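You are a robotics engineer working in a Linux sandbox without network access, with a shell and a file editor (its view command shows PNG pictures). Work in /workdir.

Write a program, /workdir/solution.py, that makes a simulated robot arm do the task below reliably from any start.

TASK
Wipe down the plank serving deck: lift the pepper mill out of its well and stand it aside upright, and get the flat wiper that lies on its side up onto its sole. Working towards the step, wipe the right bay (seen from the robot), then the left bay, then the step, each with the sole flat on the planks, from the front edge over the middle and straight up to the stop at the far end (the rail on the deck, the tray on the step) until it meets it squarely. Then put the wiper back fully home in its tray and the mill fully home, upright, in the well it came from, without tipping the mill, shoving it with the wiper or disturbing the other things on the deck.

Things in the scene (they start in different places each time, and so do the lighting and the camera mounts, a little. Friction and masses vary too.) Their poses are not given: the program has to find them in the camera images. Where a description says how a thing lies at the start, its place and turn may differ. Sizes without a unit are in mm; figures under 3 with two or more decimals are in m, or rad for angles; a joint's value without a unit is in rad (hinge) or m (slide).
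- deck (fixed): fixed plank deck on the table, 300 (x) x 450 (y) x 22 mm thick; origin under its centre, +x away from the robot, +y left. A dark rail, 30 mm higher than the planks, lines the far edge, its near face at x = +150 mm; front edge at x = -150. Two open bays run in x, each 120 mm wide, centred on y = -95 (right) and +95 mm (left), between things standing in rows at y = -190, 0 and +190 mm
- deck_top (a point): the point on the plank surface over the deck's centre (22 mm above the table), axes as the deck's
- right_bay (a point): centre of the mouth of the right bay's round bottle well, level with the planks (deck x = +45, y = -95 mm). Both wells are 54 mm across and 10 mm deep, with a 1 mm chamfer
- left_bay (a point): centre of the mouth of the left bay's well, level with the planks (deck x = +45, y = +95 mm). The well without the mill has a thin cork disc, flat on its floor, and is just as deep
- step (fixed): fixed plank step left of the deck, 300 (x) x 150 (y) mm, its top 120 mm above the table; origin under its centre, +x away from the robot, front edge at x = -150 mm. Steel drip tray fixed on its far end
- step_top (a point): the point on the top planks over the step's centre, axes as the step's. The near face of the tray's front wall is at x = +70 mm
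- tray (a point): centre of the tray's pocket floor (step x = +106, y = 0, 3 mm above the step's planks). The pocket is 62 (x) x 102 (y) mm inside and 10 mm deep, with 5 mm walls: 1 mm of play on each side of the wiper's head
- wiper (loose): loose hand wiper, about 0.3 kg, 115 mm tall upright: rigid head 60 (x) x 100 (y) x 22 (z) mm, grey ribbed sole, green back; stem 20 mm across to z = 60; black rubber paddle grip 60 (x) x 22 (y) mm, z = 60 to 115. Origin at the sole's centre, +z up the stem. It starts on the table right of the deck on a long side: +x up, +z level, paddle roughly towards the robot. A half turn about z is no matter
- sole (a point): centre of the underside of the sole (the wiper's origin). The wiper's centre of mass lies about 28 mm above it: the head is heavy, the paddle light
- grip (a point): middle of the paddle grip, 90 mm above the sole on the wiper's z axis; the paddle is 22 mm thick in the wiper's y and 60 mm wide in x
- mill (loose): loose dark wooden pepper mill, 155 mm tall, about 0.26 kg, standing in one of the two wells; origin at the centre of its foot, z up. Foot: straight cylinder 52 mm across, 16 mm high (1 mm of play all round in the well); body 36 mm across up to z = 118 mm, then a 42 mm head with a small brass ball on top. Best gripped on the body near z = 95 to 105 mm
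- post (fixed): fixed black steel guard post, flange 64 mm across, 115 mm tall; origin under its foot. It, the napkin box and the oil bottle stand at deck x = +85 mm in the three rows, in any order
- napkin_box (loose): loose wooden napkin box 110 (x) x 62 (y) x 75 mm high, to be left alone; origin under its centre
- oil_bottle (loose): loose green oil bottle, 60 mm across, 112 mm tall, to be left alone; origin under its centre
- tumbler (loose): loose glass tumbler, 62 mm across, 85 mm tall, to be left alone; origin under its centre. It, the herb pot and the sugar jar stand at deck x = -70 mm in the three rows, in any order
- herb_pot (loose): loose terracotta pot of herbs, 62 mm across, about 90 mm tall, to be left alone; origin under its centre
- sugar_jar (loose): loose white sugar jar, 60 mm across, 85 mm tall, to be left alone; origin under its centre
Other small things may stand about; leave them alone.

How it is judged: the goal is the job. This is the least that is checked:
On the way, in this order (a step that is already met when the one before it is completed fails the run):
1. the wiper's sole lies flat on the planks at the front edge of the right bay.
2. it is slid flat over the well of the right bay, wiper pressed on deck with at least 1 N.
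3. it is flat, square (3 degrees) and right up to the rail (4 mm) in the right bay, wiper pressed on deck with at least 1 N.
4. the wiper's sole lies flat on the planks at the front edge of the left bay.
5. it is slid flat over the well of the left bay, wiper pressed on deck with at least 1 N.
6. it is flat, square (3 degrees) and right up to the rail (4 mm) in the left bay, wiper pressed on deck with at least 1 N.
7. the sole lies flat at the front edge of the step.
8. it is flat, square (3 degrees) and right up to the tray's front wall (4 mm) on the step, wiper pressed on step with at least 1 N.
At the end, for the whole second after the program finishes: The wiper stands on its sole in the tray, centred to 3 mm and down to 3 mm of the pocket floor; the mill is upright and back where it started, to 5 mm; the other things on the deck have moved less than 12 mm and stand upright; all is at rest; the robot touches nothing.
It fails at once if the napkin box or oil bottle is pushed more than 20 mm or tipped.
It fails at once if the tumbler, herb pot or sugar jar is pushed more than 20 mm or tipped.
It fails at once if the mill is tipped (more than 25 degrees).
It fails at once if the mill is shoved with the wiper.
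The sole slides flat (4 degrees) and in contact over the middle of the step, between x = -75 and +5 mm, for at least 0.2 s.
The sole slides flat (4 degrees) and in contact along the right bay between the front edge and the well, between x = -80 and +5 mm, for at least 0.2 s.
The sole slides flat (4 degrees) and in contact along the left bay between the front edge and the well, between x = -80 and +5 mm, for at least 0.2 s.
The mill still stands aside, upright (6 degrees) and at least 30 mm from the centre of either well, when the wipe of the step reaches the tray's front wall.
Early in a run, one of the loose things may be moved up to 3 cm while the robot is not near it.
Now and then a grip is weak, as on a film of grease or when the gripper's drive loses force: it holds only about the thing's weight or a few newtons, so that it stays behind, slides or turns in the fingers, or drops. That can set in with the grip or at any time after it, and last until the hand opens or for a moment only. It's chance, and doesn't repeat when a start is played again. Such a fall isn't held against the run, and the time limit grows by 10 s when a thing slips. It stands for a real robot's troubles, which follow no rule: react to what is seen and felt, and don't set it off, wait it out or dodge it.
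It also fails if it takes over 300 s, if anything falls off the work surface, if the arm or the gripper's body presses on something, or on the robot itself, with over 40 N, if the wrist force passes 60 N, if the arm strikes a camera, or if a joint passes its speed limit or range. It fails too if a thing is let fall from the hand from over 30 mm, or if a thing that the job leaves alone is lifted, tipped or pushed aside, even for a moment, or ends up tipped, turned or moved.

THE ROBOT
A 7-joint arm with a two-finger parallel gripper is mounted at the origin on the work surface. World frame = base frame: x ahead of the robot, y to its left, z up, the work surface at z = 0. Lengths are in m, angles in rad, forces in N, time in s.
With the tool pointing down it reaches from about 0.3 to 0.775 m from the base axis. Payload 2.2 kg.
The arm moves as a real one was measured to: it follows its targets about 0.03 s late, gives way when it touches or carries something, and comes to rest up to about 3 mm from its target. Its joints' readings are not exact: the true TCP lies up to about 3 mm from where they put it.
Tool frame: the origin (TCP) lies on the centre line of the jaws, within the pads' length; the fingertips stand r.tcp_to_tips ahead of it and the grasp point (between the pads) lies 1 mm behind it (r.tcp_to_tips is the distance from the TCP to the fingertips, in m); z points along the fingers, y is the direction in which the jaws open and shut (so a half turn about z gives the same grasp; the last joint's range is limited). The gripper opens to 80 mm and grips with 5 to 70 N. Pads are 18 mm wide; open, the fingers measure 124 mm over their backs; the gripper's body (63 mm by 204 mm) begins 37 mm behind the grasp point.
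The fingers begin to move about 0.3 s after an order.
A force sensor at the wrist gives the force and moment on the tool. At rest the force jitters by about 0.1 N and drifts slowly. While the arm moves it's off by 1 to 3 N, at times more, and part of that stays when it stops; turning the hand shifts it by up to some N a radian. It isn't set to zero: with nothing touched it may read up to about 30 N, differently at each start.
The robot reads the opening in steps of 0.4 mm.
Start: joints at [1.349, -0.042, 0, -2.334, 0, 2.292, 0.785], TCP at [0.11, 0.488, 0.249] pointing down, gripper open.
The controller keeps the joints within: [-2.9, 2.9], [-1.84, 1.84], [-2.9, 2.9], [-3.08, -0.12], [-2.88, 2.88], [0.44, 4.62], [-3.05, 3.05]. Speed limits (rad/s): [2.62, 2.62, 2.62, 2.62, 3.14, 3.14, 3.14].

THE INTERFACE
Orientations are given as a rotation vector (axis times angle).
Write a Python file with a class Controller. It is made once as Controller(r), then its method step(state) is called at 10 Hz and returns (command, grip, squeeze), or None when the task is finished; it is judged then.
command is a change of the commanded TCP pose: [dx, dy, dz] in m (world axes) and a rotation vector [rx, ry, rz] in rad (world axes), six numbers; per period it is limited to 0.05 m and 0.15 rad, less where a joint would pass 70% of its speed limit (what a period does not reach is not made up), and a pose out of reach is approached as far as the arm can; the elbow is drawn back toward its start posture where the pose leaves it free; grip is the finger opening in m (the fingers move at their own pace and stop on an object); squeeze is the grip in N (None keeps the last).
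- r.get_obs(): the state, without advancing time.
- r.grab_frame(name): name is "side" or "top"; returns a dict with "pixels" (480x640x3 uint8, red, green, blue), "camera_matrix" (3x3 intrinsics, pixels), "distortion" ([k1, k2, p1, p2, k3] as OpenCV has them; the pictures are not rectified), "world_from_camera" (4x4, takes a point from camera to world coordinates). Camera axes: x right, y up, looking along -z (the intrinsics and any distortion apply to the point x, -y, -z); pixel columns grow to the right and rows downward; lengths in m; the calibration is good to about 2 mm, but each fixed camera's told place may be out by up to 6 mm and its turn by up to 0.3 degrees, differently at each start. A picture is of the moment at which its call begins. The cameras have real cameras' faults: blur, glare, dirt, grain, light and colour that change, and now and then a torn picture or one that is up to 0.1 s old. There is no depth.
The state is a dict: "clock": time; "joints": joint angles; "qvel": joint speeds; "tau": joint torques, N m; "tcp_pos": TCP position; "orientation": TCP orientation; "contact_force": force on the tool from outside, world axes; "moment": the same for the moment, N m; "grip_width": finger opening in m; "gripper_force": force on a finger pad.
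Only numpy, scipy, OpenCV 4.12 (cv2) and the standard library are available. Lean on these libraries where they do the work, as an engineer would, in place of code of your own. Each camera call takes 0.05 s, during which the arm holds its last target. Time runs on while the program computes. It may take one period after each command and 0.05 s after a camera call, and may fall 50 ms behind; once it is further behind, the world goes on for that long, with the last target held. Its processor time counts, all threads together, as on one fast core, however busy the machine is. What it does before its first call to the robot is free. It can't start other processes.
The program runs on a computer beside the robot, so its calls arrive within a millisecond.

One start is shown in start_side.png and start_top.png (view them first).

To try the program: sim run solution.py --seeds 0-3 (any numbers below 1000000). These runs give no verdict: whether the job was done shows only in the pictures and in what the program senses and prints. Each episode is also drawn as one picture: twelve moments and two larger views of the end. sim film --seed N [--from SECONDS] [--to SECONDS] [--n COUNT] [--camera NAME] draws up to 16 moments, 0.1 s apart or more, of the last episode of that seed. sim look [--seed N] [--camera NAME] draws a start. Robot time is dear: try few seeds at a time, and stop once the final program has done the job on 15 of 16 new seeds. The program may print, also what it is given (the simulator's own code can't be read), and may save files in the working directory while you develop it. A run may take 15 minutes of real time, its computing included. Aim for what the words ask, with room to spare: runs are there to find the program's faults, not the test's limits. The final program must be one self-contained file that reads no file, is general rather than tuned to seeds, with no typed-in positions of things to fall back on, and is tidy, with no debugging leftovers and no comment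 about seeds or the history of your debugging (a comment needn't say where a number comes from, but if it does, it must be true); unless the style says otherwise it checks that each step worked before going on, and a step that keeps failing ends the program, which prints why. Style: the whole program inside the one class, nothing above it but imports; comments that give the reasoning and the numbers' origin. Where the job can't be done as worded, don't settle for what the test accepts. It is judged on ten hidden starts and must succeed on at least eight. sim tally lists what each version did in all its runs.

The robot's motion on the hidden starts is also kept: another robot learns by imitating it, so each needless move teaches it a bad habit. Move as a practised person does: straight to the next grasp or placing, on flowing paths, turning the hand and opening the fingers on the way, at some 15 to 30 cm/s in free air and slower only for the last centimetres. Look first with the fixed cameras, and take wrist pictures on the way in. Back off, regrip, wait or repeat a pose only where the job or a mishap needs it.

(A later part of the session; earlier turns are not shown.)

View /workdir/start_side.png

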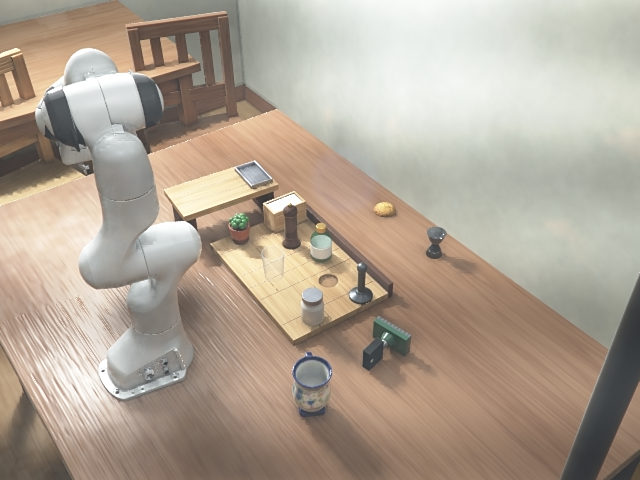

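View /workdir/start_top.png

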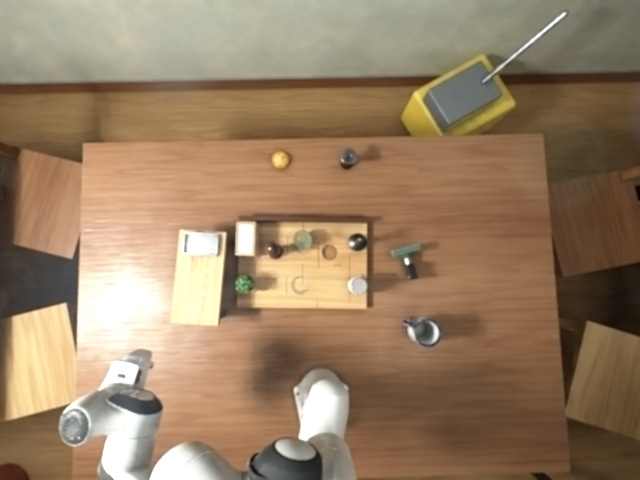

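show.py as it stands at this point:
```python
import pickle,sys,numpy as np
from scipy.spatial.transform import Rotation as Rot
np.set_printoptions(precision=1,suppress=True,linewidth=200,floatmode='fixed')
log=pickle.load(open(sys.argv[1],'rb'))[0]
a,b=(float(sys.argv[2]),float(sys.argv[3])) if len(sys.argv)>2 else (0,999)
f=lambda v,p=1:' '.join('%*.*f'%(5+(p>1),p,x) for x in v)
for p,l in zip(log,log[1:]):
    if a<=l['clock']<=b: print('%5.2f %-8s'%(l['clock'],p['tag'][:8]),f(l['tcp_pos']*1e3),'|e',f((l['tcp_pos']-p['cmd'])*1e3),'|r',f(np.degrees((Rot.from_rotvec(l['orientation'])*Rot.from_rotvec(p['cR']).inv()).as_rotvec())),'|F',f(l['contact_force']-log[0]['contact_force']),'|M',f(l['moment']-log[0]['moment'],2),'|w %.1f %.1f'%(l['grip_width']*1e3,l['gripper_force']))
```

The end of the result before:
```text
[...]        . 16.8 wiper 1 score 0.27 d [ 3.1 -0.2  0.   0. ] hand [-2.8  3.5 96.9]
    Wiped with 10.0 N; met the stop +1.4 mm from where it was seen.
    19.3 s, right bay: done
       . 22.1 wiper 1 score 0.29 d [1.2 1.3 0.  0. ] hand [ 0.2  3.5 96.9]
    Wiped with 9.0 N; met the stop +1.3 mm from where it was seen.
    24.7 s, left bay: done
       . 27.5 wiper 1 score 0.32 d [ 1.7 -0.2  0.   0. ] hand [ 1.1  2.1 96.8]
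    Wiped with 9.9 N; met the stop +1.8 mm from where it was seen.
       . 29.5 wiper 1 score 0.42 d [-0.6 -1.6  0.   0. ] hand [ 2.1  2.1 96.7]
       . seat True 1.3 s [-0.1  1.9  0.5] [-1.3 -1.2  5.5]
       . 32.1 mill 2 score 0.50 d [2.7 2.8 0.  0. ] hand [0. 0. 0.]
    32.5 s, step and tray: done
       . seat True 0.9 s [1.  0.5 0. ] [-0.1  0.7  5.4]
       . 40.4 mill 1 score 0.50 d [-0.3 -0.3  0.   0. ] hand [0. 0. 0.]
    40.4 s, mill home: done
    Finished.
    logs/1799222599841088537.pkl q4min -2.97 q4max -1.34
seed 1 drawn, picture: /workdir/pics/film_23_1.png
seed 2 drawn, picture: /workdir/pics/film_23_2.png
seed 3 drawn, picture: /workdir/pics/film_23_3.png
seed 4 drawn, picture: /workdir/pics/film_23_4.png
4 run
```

```bash
cd /workdir; python3 show.py logs/1799222596856996770.pkl 17.6 19.8 | cut -c1-150; echo; python3 show.py logs/1799222583755508297.pkl 15.7 19 | cut -c1-150; echo; python3 show.py logs/1799222607667204149.pkl 33 39.8| cut -c1-150; sim film --seed 1 --from 32 --to 49 --n 12
```

View /workdir/pics/film_23_2.png

```text
17.67 move     603.1 -74.9 118.5 |e  -6.4   1.5   3.0 |r   0.2  -0.2   0.0 |F  -6.6  -0.0  11.0 |M   0.21   1.17   0.03 |w 21.3 70.0
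17.77 move     618.0 -76.1 118.6 |e  -5.7   1.4   3.1 |r   0.2  -0.2   0.0 |F  -2.1  -0.7   0.5 |M   0.16   0.08   0.01 |w 21.3 70.0
17.87 move     630.5 -77.2 118.5 |e  -4.1   1.2   3.0 |r   0.2  -0.2   0.0 |F  -3.5   0.2   8.4 |M   0.21   0.50   0.03 |w 21.3 70.0
17.97 move     638.9 -78.0 118.6 |e  -2.2   0.9   3.1 |r   0.1  -0.1   0.0 |F  -3.1  -0.2   5.5 |M   0.21   0.48   0.03 |w 21.3 70.0
18.07 touch    642.4 -78.5 118.6 |e  -0.9   1.0   3.1 |r   0.1  -0.0   0.0 |F  -2.7  -0.1   5.8 |M   0.28   0.32   0.03 |w 21.3 70.0
18.17 touch    643.4 -78.7 118.6 |e  -2.0   1.2   3.1 |r   0.1  -0.0   0.0 |F  -3.7   0.3   6.4 |M   0.40   0.54   0.04 |w 21.3 70.0
18.27 touch    645.4 -79.2 118.6 |e  -2.3   1.1   3.1 |r   0.0  -0.0   0.0 |F  -3.6   0.3   5.6 |M   0.35   0.44   0.03 |w 21.3 70.0
18.37 touch    647.9 -79.6 118.6 |e  -2.0   0.9   3.1 |r   0.0  -0.0  -0.0 |F  -3.1  -0.2   6.2 |M   0.31   0.42   0.05 |w 21.3 70.0
18.47 touch    650.1 -79.9 118.6 |e  -1.9   0.7   3.1 |r  -0.0  -0.0  -0.1 |F  -3.4   0.0   6.6 |M   0.29   0.44   0.03 |w 21.3 70.0
18.57 touch    652.3 -80.0 118.6 |e  -1.9   0.8   3.1 |r  -0.0  -0.0  -0.1 |F  -3.4   0.1   5.5 |M   0.29   0.41   0.04 |w 21.3 70.0
18.67 touch    654.5 -80.2 118.6 |e  -1.9   0.8   3.1 |r  -0.0  -0.0  -0.1 |F  -3.1  -0.2   5.7 |M   0.31   0.41   0.05 |w 21.3 70.0
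18.77 touch    656.7 -80.4 118.6 |e  -1.9   0.8   3.1 |r  -0.0  -0.0  -0.1 |F  -2.9  -0.2   5.8 |M   0.30   0.40   0.04 |w 21.3 70.0
18.87 touch    658.1 -80.5 118.7 |e  -2.7   0.8   3.2 |r  -0.0   0.1  -0.0 |F  -5.5   0.1   6.6 |M   0.33   0.97   0.09 |w 21.3 70.0
18.97 wipe     658.5 -80.5 118.8 |e  -2.3   0.8   3.2 |r   0.0   0.3  -0.0 |F  -5.9   0.3   6.9 |M   0.36   1.11   0.10 |w 21.3 70.0
19.07 release  658.3 -80.5 118.9 |e  -0.2   0.1   0.1 |r   0.0   0.3  -0.0 |F  -3.9  -0.7   2.6 |M   0.21   0.54   0.09 |w 21.3 70.0
19.17 release  657.9 -80.3 118.9 |e  -0.6   0.2   0.1 |r  -0.0   0.3  -0.0 |F  -3.1  -0.9   1.9 |M   0.12   0.32   0.07 |w 21.3 70.0
19.27 release  657.9 -80.3 118.9 |e  -0.6   0.2   0.1 |r  -0.0   0.3  -0.1 |F  -3.1  -0.8   1.7 |M   0.15   0.33   0.07 |w 21.3 70.0
19.37 release  658.4 -80.1 119.0 |e  -0.1   0.4   0.2 |r  -0.0   0.1  -0.1 |F  -0.7  -0.5   0.0 |M   0.11  -0.18   0.02 |w 27.7 0.0
19.47 release  658.5 -79.8 119.0 |e   0.0   0.8   0.2 |r  -0.0   0.1  -0.1 |F  -0.7  -0.3   0.2 |M   0.11  -0.16   0.02 |w 37.1 0.0
19.67 move     658.4 -80.0 119.0 |e  -0.0   0.6  -1.1 |r  -0.0   0.1  -0.1 |F  -0.9  -0.5  -0.0 |M   0.11  -0.15   0.03 |w 56.9 0.0
19.77 move     659.1 -80.1 121.0 |e   0.6   0.5  -3.4 |r  -0.1  -0.1  -0.1 |F  -0.5  -0.3  -0.4 |M   0.11  -0.17   0.01 |w 67.2 0.0

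15.72 touch    381.2 -126.3 124.8 |e  -1.5   1.3  -0.9 |r   0.2   0.2  -0.0 |F   0.3  -0.9  -3.9 |M   0.02  -0.04   0.02 |w 21.3 70.0
15.82 touch    381.3 -126.7 123.9 |e  -1.9   1.4   0.4 |r   0.2   0.2  -0.0 |F  -0.2  -0.6  -3.4 |M  -0.00  -0.04   0.03 |w 21.3 70.0
15.92 touch    381.6 -126.8 121.7 |e  -2.1   1.5   0.4 |r   0.2   0.2  -0.0 |F  -0.0  -0.7  -3.7 |M   0.03  -0.03   0.02 |w 21.3 70.0
16.02 touch    382.5 -127.0 119.3 |e  -1.5   1.5   0.3 |r   0.2   0.1  -0.0 |F  -2.0  -0.5   2.2 |M  -0.06   0.42  -0.04 |w 21.3 70.0
16.12 touch    383.3 -127.2 119.3 |e  -0.7   1.3   2.4 |r   0.1   0.0  -0.0 |F  -1.8   0.7   5.0 |M   0.17   0.40  -0.01 |w 21.3 70.0
16.27 move     383.5 -127.2 119.2 |e  -1.6   1.2   3.0 |r   0.1   0.0  -0.0 |F  -3.8   1.2  11.5 |M   0.28   0.83  -0.01 |w 21.3 70.0
16.37 move     386.0 -127.5 119.4 |e  -3.5   0.9   3.1 |r   0.0  -0.1  -0.0 |F  -1.1  -1.2  -1.4 |M  -0.02   0.18   0.01 |w 21.3 70.0
16.47 move     393.4 -127.6 119.4 |e  -5.5   0.6   3.1 |r  -0.0  -0.2  -0.0 |F  -0.5  -1.0  -2.4 |M  -0.02  -0.09   0.01 |w 21.3 70.0
16.57 move     405.9 -127.5 119.5 |e  -6.5   0.4   3.0 |r  -0.0  -0.3  -0.0 |F   0.4  -1.2  -1.6 |M  -0.10  -0.14   0.04 |w 21.3 70.0
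16.67 move     421.5 -127.2 119.5 |e  -6.2   0.3   3.0 |r  -0.0  -0.3  -0.0 |F   0.7  -1.8  -1.2 |M  -0.12  -0.25   0.05 |w 21.3 70.0
16.77 move     437.5 -126.9 119.5 |e  -5.7   0.2   3.0 |r  -0.0  -0.3  -0.0 |F   1.3  -1.3  -1.7 |M  -0.12  -0.29   0.04 |w 21.3 70.0
16.87 move     452.7 -126.6 119.5 |e  -5.9   0.2   3.0 |r   0.0  -0.2  -0.0 |F   0.7  -0.7  -2.5 |M  -0.12  -0.23   0.05 |w 21.3 70.0
16.97 move     468.0 -126.1 119.5 |e  -6.1   0.3   3.0 |r   0.0  -0.2  -0.0 |F   0.7  -1.1  -1.2 |M  -0.11  -0.25   0.04 |w 21.3 70.0
17.07 move     483.5 -125.6 119.6 |e  -6.0   0.5   3.0 |r   0.0  -0.2  -0.0 |F   1.0  -0.6  -1.1 |M  -0.03  -0.31   0.05 |w 21.3 70.0
17.17 move     499.1 -125.1 119.6 |e  -6.0   0.6   3.0 |r   0.0  -0.2   0.0 |F   0.2  -0.4  -2.0 |M   0.06   0.03  -0.05 |w 21.3 70.0
17.27 move     514.6 -124.6 119.5 |e  -6.0   0.8   3.0 |r   0.1  -0.3   0.0 |F  -5.2  -1.5   4.6 |M  -0.19   1.71   0.09 |w 21.3 70.0
17.37 move     530.0 -124.0 119.4 |e  -6.0   1.0   2.9 |r   0.1  -0.2   0.0 |F -16.1   0.2  40.0 |M   0.23   3.71  -0.06 |w 21.3 70.0

33.02 reach    612.7 278.7 238.4 |e  -5.4   3.6   1.5 |r  -0.2  -0.0  -0.2 |F  -3.3   0.6   1.0 |M   0.10   0.02  -0.02 |w 66.0 0.0
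33.12 reach    629.2 258.8 231.3 |e  -5.3   3.3   2.3 |r  -0.2  -0.0  -0.2 |F  -3.5   0.1   0.5 |M   0.09   0.02  -0.03 |w 66.0 0.0
33.22 reach    644.7 240.0 221.2 |e  -5.0   2.6   4.1 |r  -0.2   0.0  -0.2 |F  -2.5  -0.1   1.6 |M   0.07   0.02  -0.01 |w 66.0 0.0
33.32 reach    657.9 224.0 205.6 |e  -4.1   1.3   6.0 |r  -0.2   0.1  -0.2 |F  -2.0  -1.2   1.5 |M   0.01  -0.01  -0.02 |w 66.0 0.0
33.42 reach    667.6 212.6 184.2 |e  -2.7  -0.4   5.6 |r  -0.2   0.2  -0.2 |F  -2.4  -0.5   0.2 |M  -0.01  -0.04  -0.04 |w 66.0 0.0
33.52 reach    673.0 206.8 161.4 |e  -1.5  -1.1   3.2 |r  -0.3   0.2  -0.2 |F  -2.5  -0.7  -0.1 |M   0.00  -0.01  -0.03 |w 66.0 0.0
33.62 reach    674.9 205.7 143.0 |e  -1.1  -0.5   0.9 |r  -0.2   0.2  -0.1 |F  -2.1  -0.0  -0.4 |M   0.05   0.00  -0.03 |w 66.0 0.0
33.72 reach    675.3 206.2 132.2 |e  -0.9   0.3  -0.2 |r  -0.2   0.1  -0.1 |F  -2.1   0.3  -0.2 |M   0.08   0.01  -0.04 |w 66.0 0.0
33.82 reach    675.5 206.4 127.8 |e  -0.8   0.5  -0.3 |r  -0.1   0.1  -0.1 |F  -1.9   0.2  -0.3 |M   0.07   0.01  -0.03 |w 66.0 0.0
33.92 reach    675.5 206.3 127.0 |e  -0.7   0.4   0.0 |r  -0.0   0.1  -0.2 |F  -2.4   0.0   0.3 |M   0.07   0.02  -0.03 |w 66.0 0.0
34.02 close    675.6 206.3 127.0 |e  -0.7   0.4   0.0 |r   0.0   0.1  -0.1 |F  -2.4   0.1  -0.1 |M   0.06   0.02  -0.04 |w 66.0 0.0
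34.12 close    675.5 206.4 127.0 |e  -0.7   0.5  -0.0 |r   0.0   0.1  -0.0 |F  -2.5   0.2   0.2 |M   0.07   0.01  -0.04 |w 59.6 0.0
34.22 close    675.6 206.5 127.0 |e  -0.7   0.6   0.0 |r   0.1   0.1  -0.0 |F  -2.6   0.5   0.7 |M   0.28   0.03  -0.04 |w 50.2 0.4
34.32 close    675.8 207.3 127.4 |e  -0.5   1.4   0.4 |r   0.1   0.1   0.0 |F  -2.2   0.8   1.1 |M   0.27   0.03  -0.02 |w 40.3 0.4
34.42 close    675.8 207.2 127.3 |e  -0.4   1.3   0.3 |r   0.1   0.1   0.0 |F  -2.5   0.8   1.0 |M   0.26   0.04  -0.03 |w 35.2 41.8
34.52 move     675.9 207.1 127.4 |e  -0.3   1.2  -0.7 |r   0.1   0.1  -0.0 |F  -2.4   0.8   0.4 |M   0.27   0.05  -0.05 |w 35.2 41.9
34.62 move     676.1 206.7 128.0 |e  -0.0   0.7  -4.6 |r   0.1   0.0  -0.0 |F  -2.4   0.2  -3.2 |M   0.06   0.02  -0.04 |w 35.2 41.8
34.72 move     676.5 206.5 133.6 |e   0.4   0.3  -9.0 |r   0.1  -0.0  -0.0 |F  -2.2  -0.5  -5.1 |M   0.03   0.03  -0.03 |w 35.2 41.8
34.82 move     676.7 207.2 149.3 |e   0.8   0.6  -9.2 |r   0.1  -0.1  -0.0 |F  -2.2  -0.2  -4.4 |M   0.08   0.00  -0.05 |w 35.2 41.8
34.92 move     675.5 207.7 169.7 |e   1.7   1.0  -5.6 |r   0.1  -0.1  -0.0 |F  -2.0  -0.5  -2.3 |M   0.06   0.01  -0.05 |w 35.2 41.8
35.02 move     671.4 207.8 186.2 |e   4.1   1.2  -2.4 |r   0.1   0.0  -0.0 |F  -1.6  -0.8  -1.8 |M   0.07  -0.09  -0.05 |w 35.2 41.8
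35.12 move     661.1 207.0 194.0 |e   6.9   1.1  -1.2 |r   0.1   0.3  -0.0 |F  -0.7  -0.8  -1.8 |M   0.06  -0.12  -0.03 |w 35.2 41.8
35.22 move     644.1 205.8 195.7 |e   8.3   1.1  -1.5 |r   0.1   0.6  -0.0 |F  -1.8  -0.9  -2.9 |M   0.03  -0.08  -0.05 |w 35.2 41.8
35.32 move     623.0 205.1 195.6 |e   8.3   1.8  -1.7 |r   0.0   0.5   0.0 |F  -0.7  -0.4  -3.7 |M   0.08  -0.04  -0.02 |w 35.2 41.8
35.42 move     600.4 203.9 195.6 |e   7.3   2.0  -1.8 |r   0.0   0.5   0.0 |F  -1.4   1.6  -2.7 |M   0.05   0.03  -0.03 |w 35.2 41.8
35.52 move     578.8 202.1 195.7 |e   7.1   1.7  -1.6 |r   0.0   0.5   0.0 |F  -1.4  -0.7  -2.2 |M   0.04   0.01  -0.04 |w 35.2 41.8
35.62 move     557.7 200.4 195.6 |e   6.8   1.4  -1.5 |r   0.0   0.5   0.0 |F  -2.0  -0.5  -2.6 |M   0.03   0.01  -0.05 |w 35.2 41.8
35.72 move     538.1 199.2 194.2 |e   4.6   1.3  -0.0 |r   0.0   0.5   0.0 |F  -2.6  -0.2  -1.7 |M   0.04   0.09  -0.03 |w 35.2 41.8
35.82 move     523.4 198.1 189.0 |e   1.4   1.0   2.5 |r   0.0   0.5   0.0 |F  -2.9  -0.3  -1.8 |M   0.06   0.16  -0.06 |w 35.2 41.8
35.92 move     515.6 196.9 178.1 |e  -1.2   0.2   3.1 |r   0.0   0.4  -0.0 |F  -3.5   0.1  -1.8 |M   0.05   0.12  -0.03 |w 35.2 41.8
36.02 move     513.5 196.2 165.4 |e  -2.0  -0.4   1.3 |r   0.0   0.4  -0.0 |F  -3.0  -0.6  -3.6 |M   0.00   0.08  -0.04 |w 35.2 41.8
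36.12 move     514.2 196.4 155.6 |e  -1.3  -0.3  -1.8 |r   0.0   0.3  -0.0 |F  -2.8  -0.2  -4.0 |M   0.07   0.01  -0.04 |w 35.2 41.8
36.22 touch    514.7 196.6 152.2 |e  -1.6  -0.2  -3.1 |r   0.0   0.2  -0.0 |F  -2.4   0.1  -4.0 |M   0.05   0.02  -0.04 |w 35.2 41.8
36.32 touch    515.4 196.9 152.7 |e  -1.4   0.1  -0.3 |r   0.1   0.2  -0.0 |F  -2.0  -0.1  -2.7 |M   0.07  -0.01  -0.03 |w 35.2 41.8
36.42 touch    515.3 196.8 151.3 |e  -1.6   0.2   0.4 |r   0.0   0.3  -0.0 |F  -2.0  -0.6  -2.7 |M   0.06   0.05  -0.02 |w 35.2 41.8
36.52 touch    515.5 196.8 148.3 |e  -1.7   0.3  -0.4 |r   0.0   0.2  -0.0 |F  -5.0  -0.8   5.6 |M  -0.14   0.58  -0.08 |w 35.2 41.8
36.62 touch    516.1 197.0 148.4 |e  -1.1   0.4   1.9 |r   0.1   0.1  -0.0 |F  -3.9  -0.2   3.2 |M  -0.02   0.34  -0.06 |w 35.2 41.9
36.72 seat     516.1 197.1 148.3 |e  -1.0  -0.2   2.0 |r   0.1   0.1  -0.0 |F  -3.7  -0.9   3.0 |M  -0.18   0.30  -0.07 |w 35.2 41.8
36.82 seat     516.0 197.3 148.3 |e  -0.4  -0.3   2.0 |r   0.0   0.1  -0.0 |F  -3.5  -1.1   3.0 |M  -0.31   0.29  -0.07 |w 35.2 41.7
36.92 seat     516.0 197.4 148.3 |e  -1.0  -0.6   2.0 |r   0.0   0.1  -0.0 |F  -3.9  -1.5   3.5 |M  -0.36   0.30  -0.10 |w 35.2 41.7
37.02 seat     515.9 197.4 148.3 |e  -0.3  -0.4   2.0 |r   0.0   0.1  -0.1 |F  -3.5  -1.6   3.5 |M  -0.40   0.30  -0.08 |w 35.2 41.6
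37.12 seat     515.9 197.4 148.3 |e  -1.0  -0.5   2.0 |r   0.0   0.1  -0.1 |F  -3.8  -1.3   3.6 |M  -0.40   0.31  -0.08 |w 35.2 41.6
37.22 seat     515.9 197.5 148.3 |e  -0.9  -1.0   2.0 |r   0.0   0.1  -0.1 |F  -3.4  -1.9   3.5 |M  -0.48   0.29  -0.11 |w 35.2 41.6
37.32 seat     516.1 197.7 148.3 |e  -1.4  -0.6   2.0 |r  -0.0   0.1  -0.1 |F  -4.0  -1.5   4.0 |M  -0.52   0.33  -0.09 |w 35.2 41.6
37.42 seat     516.5 197.9 148.4 |e  -0.7  -1.1   2.1 |r   0.0   0.1  -0.1 |F  -3.6  -1.9   4.2 |M  -0.59   0.33  -0.09 |w 35.2 41.6
37.52 seat     516.5 198.4 148.4 |e  -1.2  -1.1   2.0 |r   0.0   0.1  -0.0 |F  -3.8  -1.7   3.9 |M  -0.48   0.34  -0.07 |w 35.2 41.6
37.62 seat     516.7 199.3 148.4 |e  -0.7  -0.9   2.0 |r   0.0   0.1  -0.0 |F  -3.4  -1.3   4.1 |M  -0.43   0.30  -0.08 |w 35.2 41.6
37.72 seat     516.9 199.9 148.4 |e  -1.0  -0.9   2.0 |r   0.1   0.0  -0.0 |F  -3.5  -1.2   3.8 |M  -0.45   0.33  -0.09 |w 35.2 41.6
37.82 seat     517.3 200.4 148.5 |e  -0.8  -1.0   2.1 |r   0.1   0.0  -0.0 |F  -3.8  -1.5   4.0 |M  -0.44   0.35  -0.09 |w 35.2 41.6
37.92 seat     517.6 201.1 148.5 |e  -0.5  -1.0   2.0 |r   0.1  -0.0  -0.1 |F  -3.7  -1.5   4.4 |M  -0.46   0.32  -0.09 |w 35.2 41.6
38.02 seat     517.7 201.7 148.5 |e  -0.6  -1.1   2.0 |r   0.1  -0.0  -0.1 |F  -3.5  -1.6   4.1 |M  -0.46   0.30  -0.08 |w 35.2 41.6
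38.12 seat     518.0 202.2 148.5 |e  -0.8  -1.0   2.0 |r   0.1  -0.0  -0.1 |F  -3.9  -1.6   4.5 |M  -0.47   0.32  -0.09 |w 35.2 41.6
38.22 seat     518.2 202.6 148.5 |e  -0.1  -1.1   2.0 |r   0.1  -0.0  -0.1 |F  -3.5  -1.5   4.0 |M  -0.47   0.25  -0.07 |w 35.2 41.6
38.32 seat     518.0 203.2 148.4 |e  -0.5  -1.2   1.9 |r   0.1  -0.0  -0.1 |F  -3.7  -1.7   3.8 |M  -0.50   0.23  -0.10 |w 35.2 41.5
38.42 seat     517.8 203.8 148.4 |e  -0.1  -1.1   1.9 |r   0.1  -0.0  -0.1 |F  -3.1  -1.6   3.7 |M  -0.51   0.17  -0.08 |w 35.2 41.5
38.52 seat     517.7 204.2 148.4 |e  -0.6  -1.3   2.0 |r   0.1  -0.0  -0.1 |F  -3.0  -1.8   3.8 |M  -0.56   0.20  -0.09 |w 35.2 41.5
38.62 seat     518.3 204.6 148.4 |e  -0.7  -1.2   2.1 |r   0.1  -0.0  -0.1 |F  -3.3  -1.5   4.1 |M  -0.52   0.24  -0.09 |w 35.2 41.5
38.72 seat     518.9 205.0 148.5 |e  -0.4  -1.3   2.1 |r   0.1  -0.0  -0.1 |F  -3.3  -1.5   4.5 |M  -0.53   0.25  -0.09 |w 35.2 41.5
38.82 seat     519.1 205.8 148.5 |e  -0.4  -1.3   2.0 |r   0.1  -0.0  -0.1 |F  -3.3  -1.9   4.3 |M  -0.53   0.22  -0.09 |w 35.2 41.5
38.92 seat     519.5 206.3 148.5 |e  -0.7  -0.9   2.0 |r   0.1  -0.0  -0.1 |F  -3.7  -1.5   4.1 |M  -0.52   0.25  -0.11 |w 35.2 41.5
39.02 seat     519.8 206.5 148.6 |e  -0.2  -1.4   2.1 |r   0.1  -0.0  -0.1 |F  -3.4  -1.9   4.1 |M  -0.62   0.23  -0.10 |w 35.2 41.5
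39.12 seat     519.7 207.1 148.6 |e  -0.4  -1.5   2.0 |r   0.1  -0.0  -0.1 |F  -3.4  -1.7   4.0 |M  -0.55   0.20  -0.08 |w 35.2 41.5
39.22 seat     519.8 208.1 148.5 |e  -0.3  -1.2   2.0 |r   0.1  -0.0  -0.1 |F  -3.5  -1.4   4.0 |M  -0.56   0.15  -0.08 |w 35.2 41.5
39.32 seat     519.8 208.7 148.5 |e  -0.1  -1.3   2.0 |r   0.1  -0.0  -0.1 |F  -3.1  -1.8   3.8 |M  -0.58   0.14  -0.09 |w 35.2 41.4
39.42 seat     519.8 209.2 148.5 |e  -0.3  -1.4   2.0 |r   0.1  -0.1  -0.1 |F  -3.3  -1.8   3.9 |M  -0.59   0.13  -0.09 |w 35.2 41.4
39.52 seat     519.9 209.9 148.5 |e   0.0  -1.4   2.0 |r   0.1  -0.1  -0.1 |F  -2.9  -2.1   4.0 |M  -0.60   0.09  -0.09 |w 35.2 41.4
39.62 seat     520.0 210.4 148.4 |e  -0.5  -1.2   2.0 |r   0.1  -0.1  -0.1 |F  -2.8  -2.0   3.9 |M  -0.58   0.12  -0.09 |w 35.2 41.4
39.72 release  520.1 210.5 148.5 |e   0.1   0.1   0.1 |r   0.1  -0.0  -0.1 |F  -2.8  -1.1   2.4 |M  -0.38   0.08  -0.07 |w 35.2 41.5
picture: /workdir/pics/part_0_1.png
```

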